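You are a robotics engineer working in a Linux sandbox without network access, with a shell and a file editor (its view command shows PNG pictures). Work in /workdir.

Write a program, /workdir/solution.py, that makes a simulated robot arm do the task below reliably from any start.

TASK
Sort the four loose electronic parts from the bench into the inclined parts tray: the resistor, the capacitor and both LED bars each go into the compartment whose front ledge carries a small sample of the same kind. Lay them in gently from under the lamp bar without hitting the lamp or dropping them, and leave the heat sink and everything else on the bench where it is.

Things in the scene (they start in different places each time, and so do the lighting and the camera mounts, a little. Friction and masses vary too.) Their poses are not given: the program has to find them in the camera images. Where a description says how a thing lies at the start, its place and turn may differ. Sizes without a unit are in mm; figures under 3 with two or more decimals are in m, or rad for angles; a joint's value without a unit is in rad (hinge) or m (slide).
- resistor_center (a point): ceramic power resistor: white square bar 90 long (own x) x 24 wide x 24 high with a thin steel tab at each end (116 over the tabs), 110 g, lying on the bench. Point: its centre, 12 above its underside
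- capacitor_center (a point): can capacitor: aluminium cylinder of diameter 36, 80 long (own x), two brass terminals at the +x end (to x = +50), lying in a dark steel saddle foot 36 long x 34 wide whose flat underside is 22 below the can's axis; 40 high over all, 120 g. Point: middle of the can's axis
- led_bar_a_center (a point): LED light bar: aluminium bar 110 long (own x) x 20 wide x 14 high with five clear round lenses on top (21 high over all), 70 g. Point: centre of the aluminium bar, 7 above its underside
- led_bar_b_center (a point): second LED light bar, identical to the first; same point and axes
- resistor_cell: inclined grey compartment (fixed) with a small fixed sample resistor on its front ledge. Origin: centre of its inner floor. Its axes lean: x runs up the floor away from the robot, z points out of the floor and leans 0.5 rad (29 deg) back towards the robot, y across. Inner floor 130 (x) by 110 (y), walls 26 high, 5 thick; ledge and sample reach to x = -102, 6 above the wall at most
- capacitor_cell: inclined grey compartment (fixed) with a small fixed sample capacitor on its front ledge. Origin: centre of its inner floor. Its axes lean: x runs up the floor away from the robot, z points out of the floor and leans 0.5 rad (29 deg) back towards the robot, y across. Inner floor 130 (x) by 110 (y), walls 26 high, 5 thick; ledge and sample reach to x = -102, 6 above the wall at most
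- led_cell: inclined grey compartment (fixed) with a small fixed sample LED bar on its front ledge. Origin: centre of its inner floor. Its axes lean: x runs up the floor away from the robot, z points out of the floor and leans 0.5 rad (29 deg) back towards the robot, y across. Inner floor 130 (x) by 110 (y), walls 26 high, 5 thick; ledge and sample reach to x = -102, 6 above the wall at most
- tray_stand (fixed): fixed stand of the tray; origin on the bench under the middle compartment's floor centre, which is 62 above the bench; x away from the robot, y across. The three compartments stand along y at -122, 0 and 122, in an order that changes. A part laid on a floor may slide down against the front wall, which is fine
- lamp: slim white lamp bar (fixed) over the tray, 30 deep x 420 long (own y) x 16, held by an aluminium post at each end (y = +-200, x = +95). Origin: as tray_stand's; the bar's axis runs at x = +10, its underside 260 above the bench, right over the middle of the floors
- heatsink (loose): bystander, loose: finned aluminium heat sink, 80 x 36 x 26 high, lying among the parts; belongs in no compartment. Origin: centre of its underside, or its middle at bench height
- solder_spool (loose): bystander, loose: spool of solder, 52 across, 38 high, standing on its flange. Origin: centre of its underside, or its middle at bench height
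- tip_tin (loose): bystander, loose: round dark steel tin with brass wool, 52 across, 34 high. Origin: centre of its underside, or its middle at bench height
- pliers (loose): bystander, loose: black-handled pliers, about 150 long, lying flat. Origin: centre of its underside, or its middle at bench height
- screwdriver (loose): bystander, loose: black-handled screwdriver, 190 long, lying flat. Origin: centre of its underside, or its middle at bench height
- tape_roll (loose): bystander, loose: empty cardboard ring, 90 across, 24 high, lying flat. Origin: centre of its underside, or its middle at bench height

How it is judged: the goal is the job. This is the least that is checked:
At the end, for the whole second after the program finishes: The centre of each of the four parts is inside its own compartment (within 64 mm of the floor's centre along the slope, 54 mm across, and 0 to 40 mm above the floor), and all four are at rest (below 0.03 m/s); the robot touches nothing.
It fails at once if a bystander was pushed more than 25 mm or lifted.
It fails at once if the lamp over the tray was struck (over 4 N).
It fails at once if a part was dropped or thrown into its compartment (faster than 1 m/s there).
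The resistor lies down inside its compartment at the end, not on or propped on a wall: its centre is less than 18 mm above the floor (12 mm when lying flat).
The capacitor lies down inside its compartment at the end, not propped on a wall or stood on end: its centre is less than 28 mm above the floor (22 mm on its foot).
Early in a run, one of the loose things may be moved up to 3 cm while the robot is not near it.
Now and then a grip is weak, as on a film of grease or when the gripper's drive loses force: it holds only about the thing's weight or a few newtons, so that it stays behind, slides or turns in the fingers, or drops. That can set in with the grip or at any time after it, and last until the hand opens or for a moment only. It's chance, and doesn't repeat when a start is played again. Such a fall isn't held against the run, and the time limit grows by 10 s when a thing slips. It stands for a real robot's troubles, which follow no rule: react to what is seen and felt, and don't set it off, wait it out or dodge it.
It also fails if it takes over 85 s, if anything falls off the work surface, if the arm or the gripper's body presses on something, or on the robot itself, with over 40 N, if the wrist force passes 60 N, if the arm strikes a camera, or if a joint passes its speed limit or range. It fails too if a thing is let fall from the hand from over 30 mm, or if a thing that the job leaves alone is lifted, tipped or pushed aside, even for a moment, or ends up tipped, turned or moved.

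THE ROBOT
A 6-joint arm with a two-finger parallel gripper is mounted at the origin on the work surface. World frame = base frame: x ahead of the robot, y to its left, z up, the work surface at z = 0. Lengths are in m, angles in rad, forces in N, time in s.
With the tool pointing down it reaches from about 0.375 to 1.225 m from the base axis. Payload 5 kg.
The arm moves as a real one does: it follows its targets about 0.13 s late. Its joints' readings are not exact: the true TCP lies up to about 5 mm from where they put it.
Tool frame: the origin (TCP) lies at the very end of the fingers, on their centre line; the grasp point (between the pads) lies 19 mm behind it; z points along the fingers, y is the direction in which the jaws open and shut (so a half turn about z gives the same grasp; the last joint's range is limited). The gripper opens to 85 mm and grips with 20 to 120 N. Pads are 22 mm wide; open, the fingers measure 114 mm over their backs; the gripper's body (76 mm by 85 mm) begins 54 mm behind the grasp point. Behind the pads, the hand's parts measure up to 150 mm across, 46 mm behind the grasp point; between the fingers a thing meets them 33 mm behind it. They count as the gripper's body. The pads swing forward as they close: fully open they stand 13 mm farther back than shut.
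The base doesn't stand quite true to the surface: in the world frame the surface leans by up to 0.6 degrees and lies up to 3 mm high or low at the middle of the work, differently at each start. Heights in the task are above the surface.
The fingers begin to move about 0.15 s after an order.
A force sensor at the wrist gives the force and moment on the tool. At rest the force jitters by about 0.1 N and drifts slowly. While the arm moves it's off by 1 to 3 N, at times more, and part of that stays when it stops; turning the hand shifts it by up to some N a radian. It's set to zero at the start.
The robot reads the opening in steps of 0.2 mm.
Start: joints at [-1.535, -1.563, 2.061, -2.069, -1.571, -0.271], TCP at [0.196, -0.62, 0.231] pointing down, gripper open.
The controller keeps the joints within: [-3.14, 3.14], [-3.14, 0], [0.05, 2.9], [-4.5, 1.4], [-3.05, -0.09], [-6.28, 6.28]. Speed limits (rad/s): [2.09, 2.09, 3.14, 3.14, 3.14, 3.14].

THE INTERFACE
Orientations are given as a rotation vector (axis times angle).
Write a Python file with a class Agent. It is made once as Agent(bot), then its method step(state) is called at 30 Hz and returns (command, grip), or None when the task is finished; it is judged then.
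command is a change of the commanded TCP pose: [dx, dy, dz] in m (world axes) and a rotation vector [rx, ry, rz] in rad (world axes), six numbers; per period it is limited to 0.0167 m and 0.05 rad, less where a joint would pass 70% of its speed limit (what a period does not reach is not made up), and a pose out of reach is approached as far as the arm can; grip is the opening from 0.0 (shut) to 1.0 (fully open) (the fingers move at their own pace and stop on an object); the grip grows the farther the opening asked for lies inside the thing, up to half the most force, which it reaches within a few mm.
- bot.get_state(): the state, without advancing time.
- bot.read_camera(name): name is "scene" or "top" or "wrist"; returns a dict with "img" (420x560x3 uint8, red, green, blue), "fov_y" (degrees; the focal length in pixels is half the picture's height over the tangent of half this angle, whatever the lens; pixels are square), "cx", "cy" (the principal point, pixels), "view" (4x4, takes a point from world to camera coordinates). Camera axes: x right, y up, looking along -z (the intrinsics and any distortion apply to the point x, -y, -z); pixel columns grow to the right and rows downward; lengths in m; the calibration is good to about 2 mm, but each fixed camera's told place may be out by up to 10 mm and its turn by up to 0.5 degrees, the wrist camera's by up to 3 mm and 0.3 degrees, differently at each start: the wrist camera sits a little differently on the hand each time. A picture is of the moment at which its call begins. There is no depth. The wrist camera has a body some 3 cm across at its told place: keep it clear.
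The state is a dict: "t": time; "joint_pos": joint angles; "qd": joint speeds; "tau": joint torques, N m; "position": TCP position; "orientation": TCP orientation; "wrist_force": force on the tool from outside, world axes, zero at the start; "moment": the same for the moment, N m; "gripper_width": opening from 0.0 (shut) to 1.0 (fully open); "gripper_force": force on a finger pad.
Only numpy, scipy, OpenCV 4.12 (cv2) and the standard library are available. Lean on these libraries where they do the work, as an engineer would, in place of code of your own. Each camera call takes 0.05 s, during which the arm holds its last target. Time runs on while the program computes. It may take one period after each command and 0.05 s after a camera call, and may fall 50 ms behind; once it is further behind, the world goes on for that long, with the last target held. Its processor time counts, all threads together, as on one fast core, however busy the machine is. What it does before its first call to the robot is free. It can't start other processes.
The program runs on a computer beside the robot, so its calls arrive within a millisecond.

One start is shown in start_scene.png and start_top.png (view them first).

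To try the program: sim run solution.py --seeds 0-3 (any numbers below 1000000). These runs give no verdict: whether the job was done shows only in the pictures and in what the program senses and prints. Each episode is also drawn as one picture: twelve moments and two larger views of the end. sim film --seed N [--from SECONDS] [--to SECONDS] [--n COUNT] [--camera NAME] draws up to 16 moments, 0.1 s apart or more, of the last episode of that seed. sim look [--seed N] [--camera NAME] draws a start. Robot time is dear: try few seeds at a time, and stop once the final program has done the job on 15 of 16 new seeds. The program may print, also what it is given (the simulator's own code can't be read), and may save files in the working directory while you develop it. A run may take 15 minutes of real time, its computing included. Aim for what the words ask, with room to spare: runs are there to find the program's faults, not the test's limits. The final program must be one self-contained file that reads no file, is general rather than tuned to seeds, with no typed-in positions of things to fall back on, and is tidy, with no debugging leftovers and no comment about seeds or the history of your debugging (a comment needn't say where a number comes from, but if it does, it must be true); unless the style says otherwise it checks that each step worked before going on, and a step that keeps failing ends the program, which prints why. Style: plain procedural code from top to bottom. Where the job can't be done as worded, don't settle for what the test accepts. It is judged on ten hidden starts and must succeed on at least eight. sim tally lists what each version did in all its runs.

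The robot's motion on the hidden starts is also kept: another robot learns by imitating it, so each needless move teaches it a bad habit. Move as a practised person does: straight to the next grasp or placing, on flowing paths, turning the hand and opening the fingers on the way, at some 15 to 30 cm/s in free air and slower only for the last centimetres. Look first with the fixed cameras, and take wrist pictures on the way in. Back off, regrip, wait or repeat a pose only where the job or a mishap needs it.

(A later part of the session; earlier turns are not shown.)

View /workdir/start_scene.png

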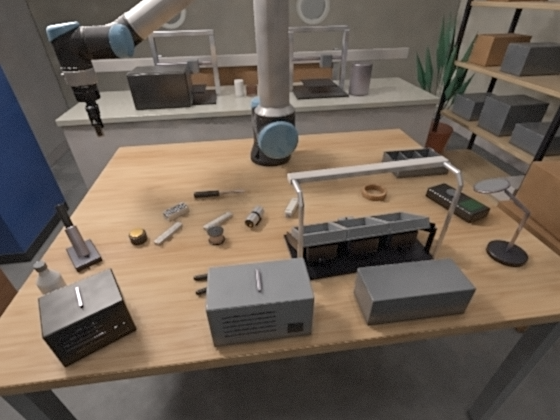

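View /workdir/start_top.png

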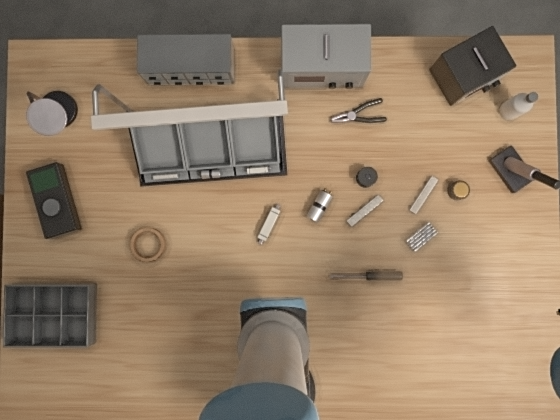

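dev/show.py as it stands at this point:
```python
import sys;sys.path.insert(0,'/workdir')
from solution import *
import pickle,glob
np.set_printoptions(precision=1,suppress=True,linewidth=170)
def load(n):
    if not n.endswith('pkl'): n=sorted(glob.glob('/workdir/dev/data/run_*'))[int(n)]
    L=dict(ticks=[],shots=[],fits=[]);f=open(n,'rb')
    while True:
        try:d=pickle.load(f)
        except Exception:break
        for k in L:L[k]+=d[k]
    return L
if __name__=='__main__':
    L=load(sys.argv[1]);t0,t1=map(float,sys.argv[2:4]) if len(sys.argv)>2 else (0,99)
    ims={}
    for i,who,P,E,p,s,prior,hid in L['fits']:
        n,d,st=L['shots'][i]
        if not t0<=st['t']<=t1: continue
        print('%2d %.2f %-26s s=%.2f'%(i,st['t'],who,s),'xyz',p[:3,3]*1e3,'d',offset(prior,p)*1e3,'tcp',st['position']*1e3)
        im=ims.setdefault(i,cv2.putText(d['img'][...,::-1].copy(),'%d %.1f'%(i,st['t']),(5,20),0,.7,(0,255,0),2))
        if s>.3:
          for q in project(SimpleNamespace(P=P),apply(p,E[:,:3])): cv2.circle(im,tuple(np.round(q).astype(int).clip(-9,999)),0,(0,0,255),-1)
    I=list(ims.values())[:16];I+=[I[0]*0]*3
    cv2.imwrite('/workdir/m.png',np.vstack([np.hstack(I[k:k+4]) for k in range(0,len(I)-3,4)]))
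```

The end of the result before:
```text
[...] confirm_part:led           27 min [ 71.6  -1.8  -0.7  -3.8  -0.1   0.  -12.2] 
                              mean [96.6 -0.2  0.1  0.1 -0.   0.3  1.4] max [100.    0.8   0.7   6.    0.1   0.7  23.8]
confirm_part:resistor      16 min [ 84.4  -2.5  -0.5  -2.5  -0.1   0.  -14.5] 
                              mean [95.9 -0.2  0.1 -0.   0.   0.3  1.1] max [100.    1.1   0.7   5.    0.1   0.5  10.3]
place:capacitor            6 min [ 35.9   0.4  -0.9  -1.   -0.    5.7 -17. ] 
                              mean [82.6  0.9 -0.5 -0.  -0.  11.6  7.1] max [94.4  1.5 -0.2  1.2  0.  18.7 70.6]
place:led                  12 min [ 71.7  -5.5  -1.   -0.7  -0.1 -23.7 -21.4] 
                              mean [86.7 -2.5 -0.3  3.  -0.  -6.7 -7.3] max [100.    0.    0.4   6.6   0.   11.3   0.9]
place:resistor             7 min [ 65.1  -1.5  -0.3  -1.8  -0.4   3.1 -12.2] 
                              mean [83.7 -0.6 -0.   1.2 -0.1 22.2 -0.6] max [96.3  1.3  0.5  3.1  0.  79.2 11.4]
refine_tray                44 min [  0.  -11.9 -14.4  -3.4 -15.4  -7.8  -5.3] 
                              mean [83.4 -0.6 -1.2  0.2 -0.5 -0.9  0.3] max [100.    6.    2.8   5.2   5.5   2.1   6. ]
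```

```bash
cd /workdir; cat > dev/peaks.py <<'E'
import sys;sys.path.insert(0,'dev')
from show import *
for n in sys.argv[1:]:
    L=load(n);T=L['ticks'];print(n)
    tray=[f[4] for f in L['fits'] if f[1]=='refine_tray' and f[5]>.62][-1]
    for k,(st,sent,o) in enumerate(T):
        if np.linalg.norm(st['wrist_force'])>6 and not(k>6 and T[k-6][0]['gripper_force']<5 and st['gripper_force']>3 and st['position'][2]<.025 and np.linalg.norm(st['wrist_force'])<25):
            print('%.2f'%st['t'],st['position']*1e3,'cell',local(tray,st['position'])*1e3,'%.1f %.1f %.1f'%(o*1e3,st['gripper_width']*85,st['gripper_force']),st['wrist_force']@tray[:3,:3],st['moment']*100)
E
python3 dev/peaks.py -4 -2 -1; python3 dev/show.py -2 5 22
```

View /workdir/m.png

```text
-4
8.68 [627.2 150.7  68.1] cell [-7.1 21.8  9.6] 25.8 17.6 64.5 [-2.1  0.2  7. ] [ -8.7 109.1  -1.4]
8.71 [627.5 150.7  67.6] cell [-7.1 21.8  9. ] 25.8 17.6 64.7 [-2.3 -0.1  8.8] [ -8.9 109.6  -1. ]
8.74 [627.7 150.7  67.3] cell [-7.  21.8  8.7] 25.8 17.6 68.2 [-8.  -0.4 38.8] [-39.3 281.  -10.5]
8.78 [627.9 150.8  67.3] cell [-6.9 21.8  8.6] 25.8 17.6 69.6 [-10.6  -0.5  51.1] [-46.4 349.7 -11.4]
8.81 [627.9 150.8  67.3] cell [-6.8 21.8  8.5] 25.8 17.6 70.2 [-11.4  -0.8  55.8] [-55.8 375.3 -15.7]
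8.84 [628.  150.8  67.3] cell [-6.8 21.8  8.5] 25.8 19.1 26.4 [-2.   0.7  8.4] [ -7.4 122.3  -0.8]
-2
7.73 [571.1  84.4  75.7] cell [ 0.8  0.2 21.9] 14.0 22.6 61.9 [-0.7  1.5 15. ] [-38.2 222.1   9.1]
7.77 [572.1  84.6  74.2] cell [ 0.9  0.2 20. ] 14.0 22.6 62.0 [ 1.3  0.8 10.3] [-25.  127.6   2.9]
7.80 [572.2  84.6  73.9] cell [ 0.9  0.  19.7] 14.0 22.6 62.0 [ 0.2  0.7 10.2] [-26.9 159.7   4.3]
10.22 [574.9  85.6  68.8] cell [ 0.9  0.3 13.8] 23.3 23.4 27.4 [-3.4  1.6 31.9] [-24.2 234.8  20.9]
10.25 [575.3  85.5  68.7] cell [ 1.1  0.1 13.6] 30.6 23.4 29.1 [-5.4  2.2 47.2] [-28.6 292.9  31.5]
16.30 [596.5 -13.4  82.8] cell [  -0.8 -100.8   29.5] 10.0 18.0 60.1 [ 1.   2.1 11. ] [  3.8 141.7  13.6]
16.33 [598.  -13.1  80.6] cell [  -0.5 -100.9   26.8] 10.0 18.0 60.4 [2.8 1.3 8.9] [ -7.5 110.5   8.5]
16.37 [598.3 -13.1  79.9] cell [  -0.6 -101.1   26.1] 10.0 18.0 60.6 [1.5 1.  8.6] [-12.1 124.    5.3]
17.58 [596.9 -13.6  80.2] cell [  -1.8 -101.    27. ] 10.0 18.0 60.0 [-0.2  0.9  8. ] [ -8.3 142.5  10. ]
17.62 [597.6 -13.5  79.2] cell [  -1.7 -101.1   25.8] 10.0 18.0 60.5 [ 2.7  1.2 10. ] [-4.3 86.1  7.3]
17.65 [597.7 -13.6  79. ] cell [  -1.8 -101.2   25.6] 10.0 18.0 60.7 [ 0.4  1.2 10. ] [ -6.7 160.9  10.9]
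17.68 [597.2 -13.7  79.8] cell [  -1.8 -101.2   26.6] 10.0 18.0 60.0 [-0.1  0.9  6.6] [-30.5 148.1   3.1]
18.87 [597.1 -13.5  79.6] cell [  -1.8 -101.    26.4] 10.0 18.0 60.1 [-0.1  1.4  7.7] [ -9.3 147.7  11.4]
18.90 [597.8 -13.3  78.6] cell [  -1.7 -101.1   25.2] 10.0 18.0 60.7 [2.9 0.8 9.7] [-5.9 81.6  5.6]
18.93 [597.9 -13.5  78.5] cell [  -1.8 -101.2   25.1] 10.0 18.0 60.7 [0.2 1.1 9.5] [-10.9 162.2  10.3]
18.97 [597.4 -13.6  79.3] cell [  -1.8 -101.2   26. ] 10.0 18.0 60.1 [-0.6  0.3  6.4] [-29.  145.6   3.8]
-1
15.24 [637.8 300.1  71.5] cell [  0.  143.1   9.7] 10.0 17.6 64.1 [-8.8 -2.9 47.7] [-94.6 361.9 -37.5]
15.28 [638.3 300.3  71.5] cell [  0.4 143.2   9.5] 25.6 17.6 66.9 [-12.2  -3.1  71. ] [-107.8  468.   -41.5]
15.31 [638.2 300.4  71.9] cell [  0.5 143.3   9.9] 25.6 17.6 61.6 [-2.6 -0.4 24.1] [-16.4 188.7  -1. ]
 5 5.40 check_hold:resistor        s=0.86 xyz [ 532.  -164.5   80.5] d [  0.5  -0.   -0.8  -0.6 -22.4  -5.1] tcp [ 531.4 -164.4   88.3]
 6 6.28 check_hold:resistor        s=0.82 xyz [506.5  47.   98.5] d [ -0.1  -0.1   0.   -0.2 -10.8  -2.2] tcp [504.6  46.5 105.2]
 6 6.28 refine_tray                s=0.54 xyz [579.3  86.5  57.8] d [-11.9 -14.4   1.8   0.6  -1.   -2.6] tcp [504.6  46.5 105.2]
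 7 6.53 check_hold:resistor        s=0.80 xyz [534.2  80.3 105.4] d [ -0.    0.   -0.1  -0.1 -12.   -0.8] tcp [531.2  79.3 111.9]
 7 6.53 refine_tray                s=0.72 xyz [580.7  87.2  56.9] d [-11.  -14.1   0.2 -15.4  -3.   -3.4] tcp [531.2  79.3 111.9]
 8 7.02 check_hold:resistor        s=0.84 xyz [553.   82.8 103.1] d [ -0.1   0.1  -0.1  -0.1 -10.6  -0.5] tcp [549.8  81.8 109.3]
 8 7.02 refine_tray                s=0.78 xyz [581.   87.3  57.1] d [ 0.4 -0.   0.  -1.8  0.1  0. ] tcp [549.8  81.8 109.3]
 9 8.30 check_hold:resistor        s=0.80 xyz [560.6  81.3  95.7] d [-0.  -0.1 -1.4  0.5 23.3  1.8] tcp [556.7  80.3 103.2]
 9 8.30 refine_tray                s=0.79 xyz [581.1  87.4  57.1] d [ 0.1  0.1  0.   0.1 -0.1 -0.5] tcp [556.7  80.3 103.2]
10 10.85 place:resistor             s=0.65 xyz [578.8  86.8  53.8] d [  1.3   0.1  -1.8  -0.4  79.2 -12.2] tcp [567.   83.3  83.2]
11 12.30 confirm_part:led           s=1.00 xyz [440.8  83.3   0.9] d [-0.6  0.6  0.9  0.1  0.2 -2. ] tcp [448.   75.2 106.2]
12 12.92 confirm_part:led           s=1.00 xyz [440.8  83.8   0.1] d [-0.5  0.1 -0.9  0.   0.5  0.2] tcp [438.8  80.2  68.9]
13 14.43 check_hold:led             s=0.95 xyz [441.3  82.8  33.7] d [ 0.1  0.2 -1.1 -0.3  7.6  1.1] tcp [441.1  82.8  39.2]
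14 15.62 check_hold:led             s=0.88 xyz [529.6  -8.2  92.7] d [ 0.2  0.  -1.3 -0.1 17.  -7. ] tcp [527.6  -8.7  98.2]
14 15.62 refine_tray                s=0.86 xyz [580.   86.9  56. ] d [-1.6 -0.1 -0.4  1.  -0.1  0.8] tcp [527.6  -8.7  98.2]
15 16.80 check_hold:led             s=0.67 xyz [589.7 -15.3  99.9] d [ 1.9 -0.1  1.  -0.   8.4 -5.9] tcp [586.5 -16.3 102.1]
15 16.80 refine_tray                s=0.82 xyz [580.8  87.   56.3] d [ 0.8 -0.2 -0.2  0.8 -1.3 -0.5] tcp [586.5 -16.3 102.1]
16 18.08 check_hold:led             s=0.62 xyz [590.2 -15.6  96.9] d [  0.1  -0.1  -0.    0.1 -18.    2.9] tcp [586.8 -16.5  99.1]
16 18.08 refine_tray                s=0.85 xyz [580.7  87.   56.2] d [-0.1  0.   0.   0.4 -0.8  0.3] tcp [586.8 -16.5  99.1]
17 19.40 check_hold:led             s=0.71 xyz [590.  -15.5  98.7] d [ 0.8  0.1  0.1 -0.2 -6.5 -0.7] tcp [586.1 -16.7 100.4]
17 19.40 refine_tray                s=0.82 xyz [580.7  87.   56.2] d [ 0.  -0.   0.  -0.2 -0.6 -0.3] tcp [586.1 -16.7 100.4]
```

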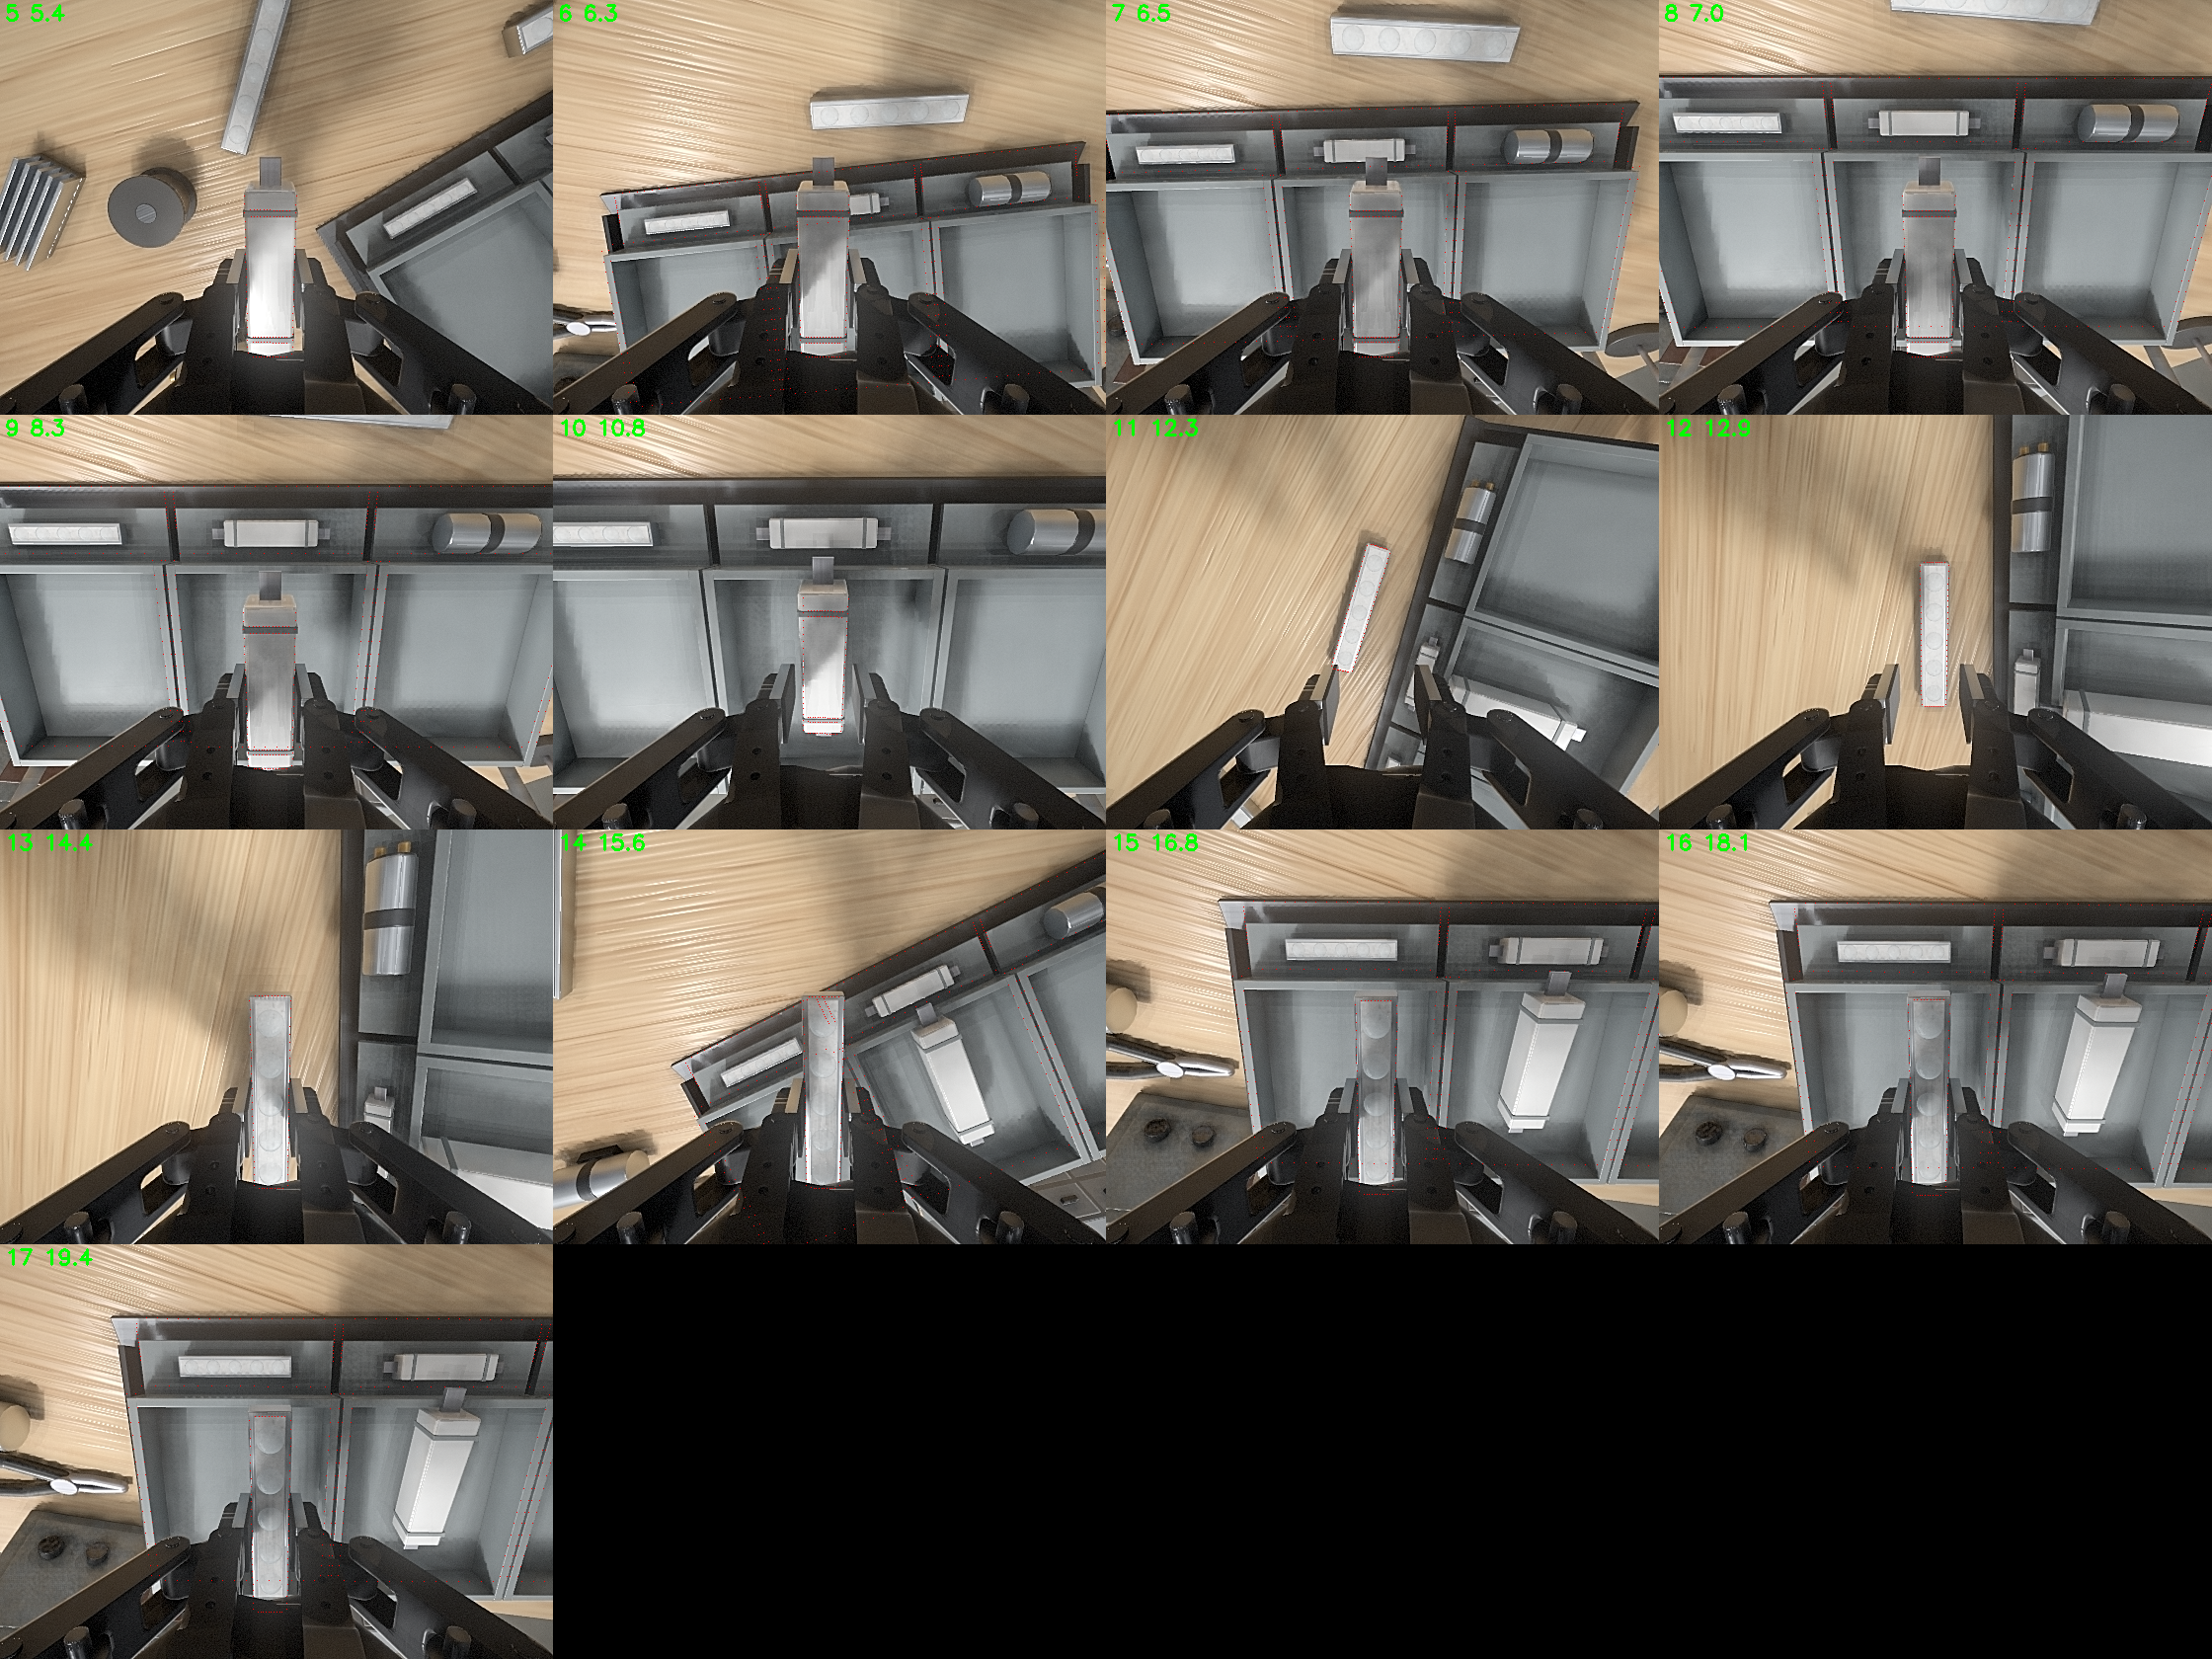

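```bash
cd /workdir; python3 dev/show.py -4 0 15.5; python3 dev/show.py -1 0 33 | grep -v capac;  python3 dev/show.py -1 7 17 >/dev/null; cat > dev/t11.py <<'E'
import sys;sys.path.insert(0,'/workdir/dev')
from show import *
ims=[]
for n in range(-24,0):
    L=load(str(n));last=-9
    for i,who,P,E,p,s,prior,hid in L['fits']:
        if who in('confirm_part:led','refine_part:led') and s>.85 and L['shots'][i][2]['position'][2]<.075:
            v=make_view(L['shots'][i][1]);v.P=P
            im=rectify(v,p@frame((0,0,.014)),.062,.016,.0002)[0][...,::-1].astype(np.uint8).copy()
            for x,y in E[:,:2]: im[int(round(y/.0002))+80,int(round(x/.0002))+310]=(0,0,255)
            ims.append((n,cv2.putText(im,f'{n} z={p[2,3]*1e3:.1f}',(5,15),0,.5,(255,0,0),2)))
I=[im for n,im in ims][-27:]
cv2.imwrite('m2.png',np.vstack([np.hstack(I[k:k+3]) for k in range(0,27,3)]))
E
python3 dev/t11.py
```

View /workdir/m2.png

View /workdir/m.png

```text
 0 0.00 calibrate_wrist            s=1.00 xyz [ 196.1 -621.1  233.1] d [ 1.3  0.7 -1.8 -0.  -0.   0. ] tcp [ 196.3 -619.7  231.3]
 2 3.06 confirm_part:led           s=1.00 xyz [ 503.2 -441.7    6. ] d [-1.8 -0.4  6.   0.1  0.2 -9.9] tcp [ 487.9 -443.2  123.9]
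 3 3.48 confirm_part:led           s=1.00 xyz [ 503.4 -441.3    5.5] d [-0.2  0.4 -0.5 -0.   0.5 -2.2] tcp [ 501.5 -434.3   74.5]
 4 4.99 check_hold:led             s=0.91 xyz [ 503.7 -440.2   37.2] d [ 0.4 -0.1 -3.   0.1  1.2 -4.9] tcp [ 498.7 -433.4   44.7]
 5 5.78 check_hold:led             s=0.80 xyz [ 509.1 -274.2   69.9] d [ 1.1 -0.2 -3.2  0.2  2.  -3.5] tcp [ 501.6 -268.5   77.3]
 6 6.42 check_hold:led             s=0.70 xyz [ 512.9 -104.    79.3] d [ 0.7 -0.  -1.4 -0.1  2.1  0.2] tcp [ 504.3 -100.7   84.4]
 7 7.31 check_hold:led             s=0.78 xyz [547.7 115.9  97. ] d [ 0.  -0.2  0.2  0.  16.4 -2.4] tcp [538.8 116.   98.7]
 7 7.31 refine_tray                s=0.93 xyz [640.4 130.8  63.8] d [ 2.1 -6.8  0.9 -7.7 -2.7  5.4] tcp [538.8 116.   98.7]
 8 7.72 check_hold:led             s=0.85 xyz [601.  150.4 108. ] d [ 0.4 -0.2  0.7  0.2  6.6  0. ] tcp [591.8 149.7 107.4]
 8 7.72 refine_tray                s=0.95 xyz [640.6 130.9  64.2] d [ 0.3  0.1  0.3 -1.1 -2.3 -0.2] tcp [591.8 149.7 107.4]
 9 9.31 place:led                  s=0.88 xyz [618.7 149.6  59.2] d [-3.8 -0.1  5.5 -0.  -5.4 -2.6] tcp [620.4 150.1  80.3]
10 10.46 confirm_part:led           s=1.00 xyz [449.1  85.4   2.2] d [-0.2  0.5  2.2 -0.   0.2  2.9] tcp [471.5  85.2 113.1]
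11 10.88 confirm_part:led           s=1.00 xyz [448.7  85.8   2.3] d [-0.6 -0.1  0.1 -0.   0.2 -2.4] tcp [451.5  84.3  68.4]
12 12.46 check_hold:led             s=0.88 xyz [450.2  85.4  35.9] d [ 0.6  0.  -1.4 -0.1 -8.2 -5.1] tcp [449.8  85.9  41.8]
13 13.24 check_hold:led             s=0.78 xyz [564.2  99.8 100.6] d [ 0.2 -0.2  0.7  0.1  0.   2.1] tcp [562.8  99.9 104.1]
13 13.24 refine_tray                s=0.97 xyz [640.4 130.8  64. ] d [-0.3 -0.1 -0.1 -0.3 -1.6  0.1] tcp [562.8  99.9 104.1]
14 14.82 place:led                  s=0.95 xyz [626.  107.7  62.5] d [-5.5 -0.5  6.6 -0.1 -7.1 -0.9] tcp [631.3 108.9  84.4]
 0 0.00 calibrate_wrist            s=1.00 xyz [ 198.2 -619.9  233. ] d [ 0.8 -1.7 -1.6  0.  -0.  -0. ] tcp [ 196.3 -619.7  231.3]
 7 7.24 refine_tray                s=0.53 xyz [651.6 158.6  59.5] d [ 1.1 -6.  -3.4 -0.3  0.9 -0. ] tcp [555.4   4.3 103.7]
 8 7.49 refine_tray                s=0.85 xyz [650.8 156.7  61.9] d [ 1.5 -7.8 -0.9  1.6 -7.8  2.3] tcp [589.4  31.5 110.7]
 9 8.04 refine_tray                s=0.95 xyz [650.9 155.7  61.7] d [-0.1 -1.  -0.2  1.5 -2.1 -1.8] tcp [619.5  33.7 111.2]
11 10.68 confirm_part:led           s=0.72 xyz [472.4 -18.2   4.2] d [-0.6  0.7  4.2  0.   0.1 23.8] tcp [496.  -20.  111.1]
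12 11.06 confirm_part:led           s=0.85 xyz [474.3 -18.7   2. ] d [ 0.2 -0.5 -2.2  0.   0.2  0.1] tcp [476.1 -20.1  73. ]
13 12.64 check_hold:led             s=0.95 xyz [475.2 -17.9  31.9] d [  0.9  -0.1  -4.8   0.4 -15.8   0.5] tcp [474.6 -17.3  41.2]
14 13.39 check_hold:led             s=0.73 xyz [497.7 135.5  74.9] d [  0.9  -0.   -3.3   0.2 -21.1  -0.7] tcp [496.1 135.8  82.6]
15 14.04 check_hold:led             s=0.72 xyz [565.6 269.   96.6] d [ -1.7   0.2  -0.3  -0.3 -22.9  -0. ] tcp [565.6 268.6 101.7]
15 14.04 refine_tray                s=0.39 xyz [651.3 158.5  62.5] d [ 0.8  2.7  0.4  0.4 -0.  -1.9] tcp [565.6 268.6 101.7]
16 14.29 check_hold:led             s=0.64 xyz [607.  290.4 102.9] d [  0.6  -0.1  -1.4   0.2 -16.2   2.2] tcp [603.8 290.3 107.9]
16 14.29 refine_tray                s=0.82 xyz [651.4 157.7  62.6] d [ 0.9  2.   0.4 -0.5 -0.8 -0.7] tcp [603.8 290.3 107.9]
17 15.84 place:led                  s=0.89 xyz [630.6 299.2  60.3] d [ -2.9  -0.6   3.7  -0.  -12.   -7.2] tcp [631.3 299.7  83. ]
18 18.16 confirm_part:resistor      s=0.94 xyz [ 539.9 -201.1   -2.5] d [ 1.   0.3 -2.5 -0.   0.   8.5] tcp [ 541.4 -180.6  112.9]
19 18.57 confirm_part:resistor      s=0.84 xyz [ 539.3 -199.    -4.5] d [  1.1  -0.4  -2.    0.    0.5 -14.5] tcp [ 541.6 -200.3   64.4]
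20 20.16 check_hold:resistor        s=0.70 xyz [ 539.7 -197.8   30.5] d [  0.5   0.2   0.1  -0.4 -18.7  -1.4] tcp [ 539.2 -197.6   37.5]
21 20.91 check_hold:resistor        s=0.86 xyz [529.5 -45.4  82.6] d [  0.4   0.3   0.4   0.3 -16.6   6.1] tcp [528.7 -45.5  89.2]
22 21.69 check_hold:resistor        s=0.80 xyz [574.5 127.2  98.2] d [-0.1  0.3  1.  -0.4 -8.3  5.3] tcp [572.6 126.8 103.9]
22 21.69 refine_tray                s=0.58 xyz [651.1 157.7  63.1] d [ 0.   0.   0.7 -2.8 -0.2  4.2] tcp [572.6 126.8 103.9]
23 21.94 check_hold:resistor        s=0.79 xyz [614.1 149.5 104.5] d [  0.    0.3   0.8  -0.4 -10.2   3.3] tcp [611.3 149.  110. ]
23 21.94 refine_tray                s=0.78 xyz [651.4 157.2  61.9] d [-0.3 -0.5 -0.5  1.2 -0.8  0.8] tcp [611.3 149.  110. ]
24 23.52 place:resistor             s=0.75 xyz [642.6 156.5  60.6] d [-1.3 -0.2  3.1 -0.1  3.4  2.2] tcp [638.8 156.3  84.2]
25 25.88 confirm_part:led           s=1.00 xyz [ 553.2 -352.2    0.7] d [ 0.   0.4  0.7 -0.   0.  12.6] tcp [ 555.8 -335.   113. ]
26 26.26 confirm_part:led           s=1.00 xyz [ 553.2 -351.4   -3.1] d [ 0.8  0.3 -3.8  0.   0.7  3.5] tcp [ 555.5 -353.2   67.4]
27 27.77 check_hold:led             s=1.00 xyz [ 553.4 -350.7   27.9] d [ 0.8 -0.1 -3.7  0.3 -5.3  0.6] tcp [ 553.1 -349.9   36.1]
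28 28.52 check_hold:led             s=1.00 xyz [ 540.7 -196.1   66.6] d [  1.   -0.1  -4.    0.3 -13.2  -0.3] tcp [ 540.2 -195.3   75.1]
29 29.18 check_hold:led             s=0.97 xyz [529.  -28.7  77.1] d [  0.9  -0.1  -3.6   0.2 -12.1   0.2] tcp [527.9 -28.2  85.1]
30 29.82 check_hold:led             s=0.67 xyz [519.  139.1  85.2] d [  0.7   0.1  -1.6  -0.1 -15.7  -1.3] tcp [517.5 139.1  91.2]
31 30.31 check_hold:led             s=0.67 xyz [566.9 227.8  97.7] d [ -1.8   0.3   1.1  -0.5 -22.7   2.4] tcp [567.5 227.4 101.5]
31 30.31 refine_tray                s=0.48 xyz [653.2 159.7  61.6] d [ 1.5  2.4 -1.2  0.3  0.3  5.5] tcp [567.5 227.4 101.5]
32 30.56 check_hold:led             s=0.69 xyz [608.  249.4 104.7] d [  0.3  -0.1   1.1   0.1 -14.2   3.7] tcp [606.2 249.4 107.6]
32 30.56 refine_tray                s=0.80 xyz [651.2 157.6  62.7] d [ 0.3  0.5  0.7 -1.6 -2.1 -1. ] tcp [606.2 249.4 107.6]
33 32.14 place:led                  s=0.98 xyz [630.5 257.6  61.8] d [-4.3  0.   6.2 -0.  11.3 -9.6] tcp [633.7 257.7  82.9]
Traceback (most recent call last):
  File "/workdir/dev/t11.py", line 5, in <module>
    L=load(str(n));last=-9
  File "/workdir/dev/show.py", line 6, in load
    if not n.endswith('pkl'): n=sorted(glob.glob('/workdir/dev/data/run_*'))[int(n)]
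                                ~~~~~~~~~~~~~~~~~~~~~~~~~~~~~~~~~~~~~~~~~~~~^^^^^^^^
IndexError: list index out of range
```

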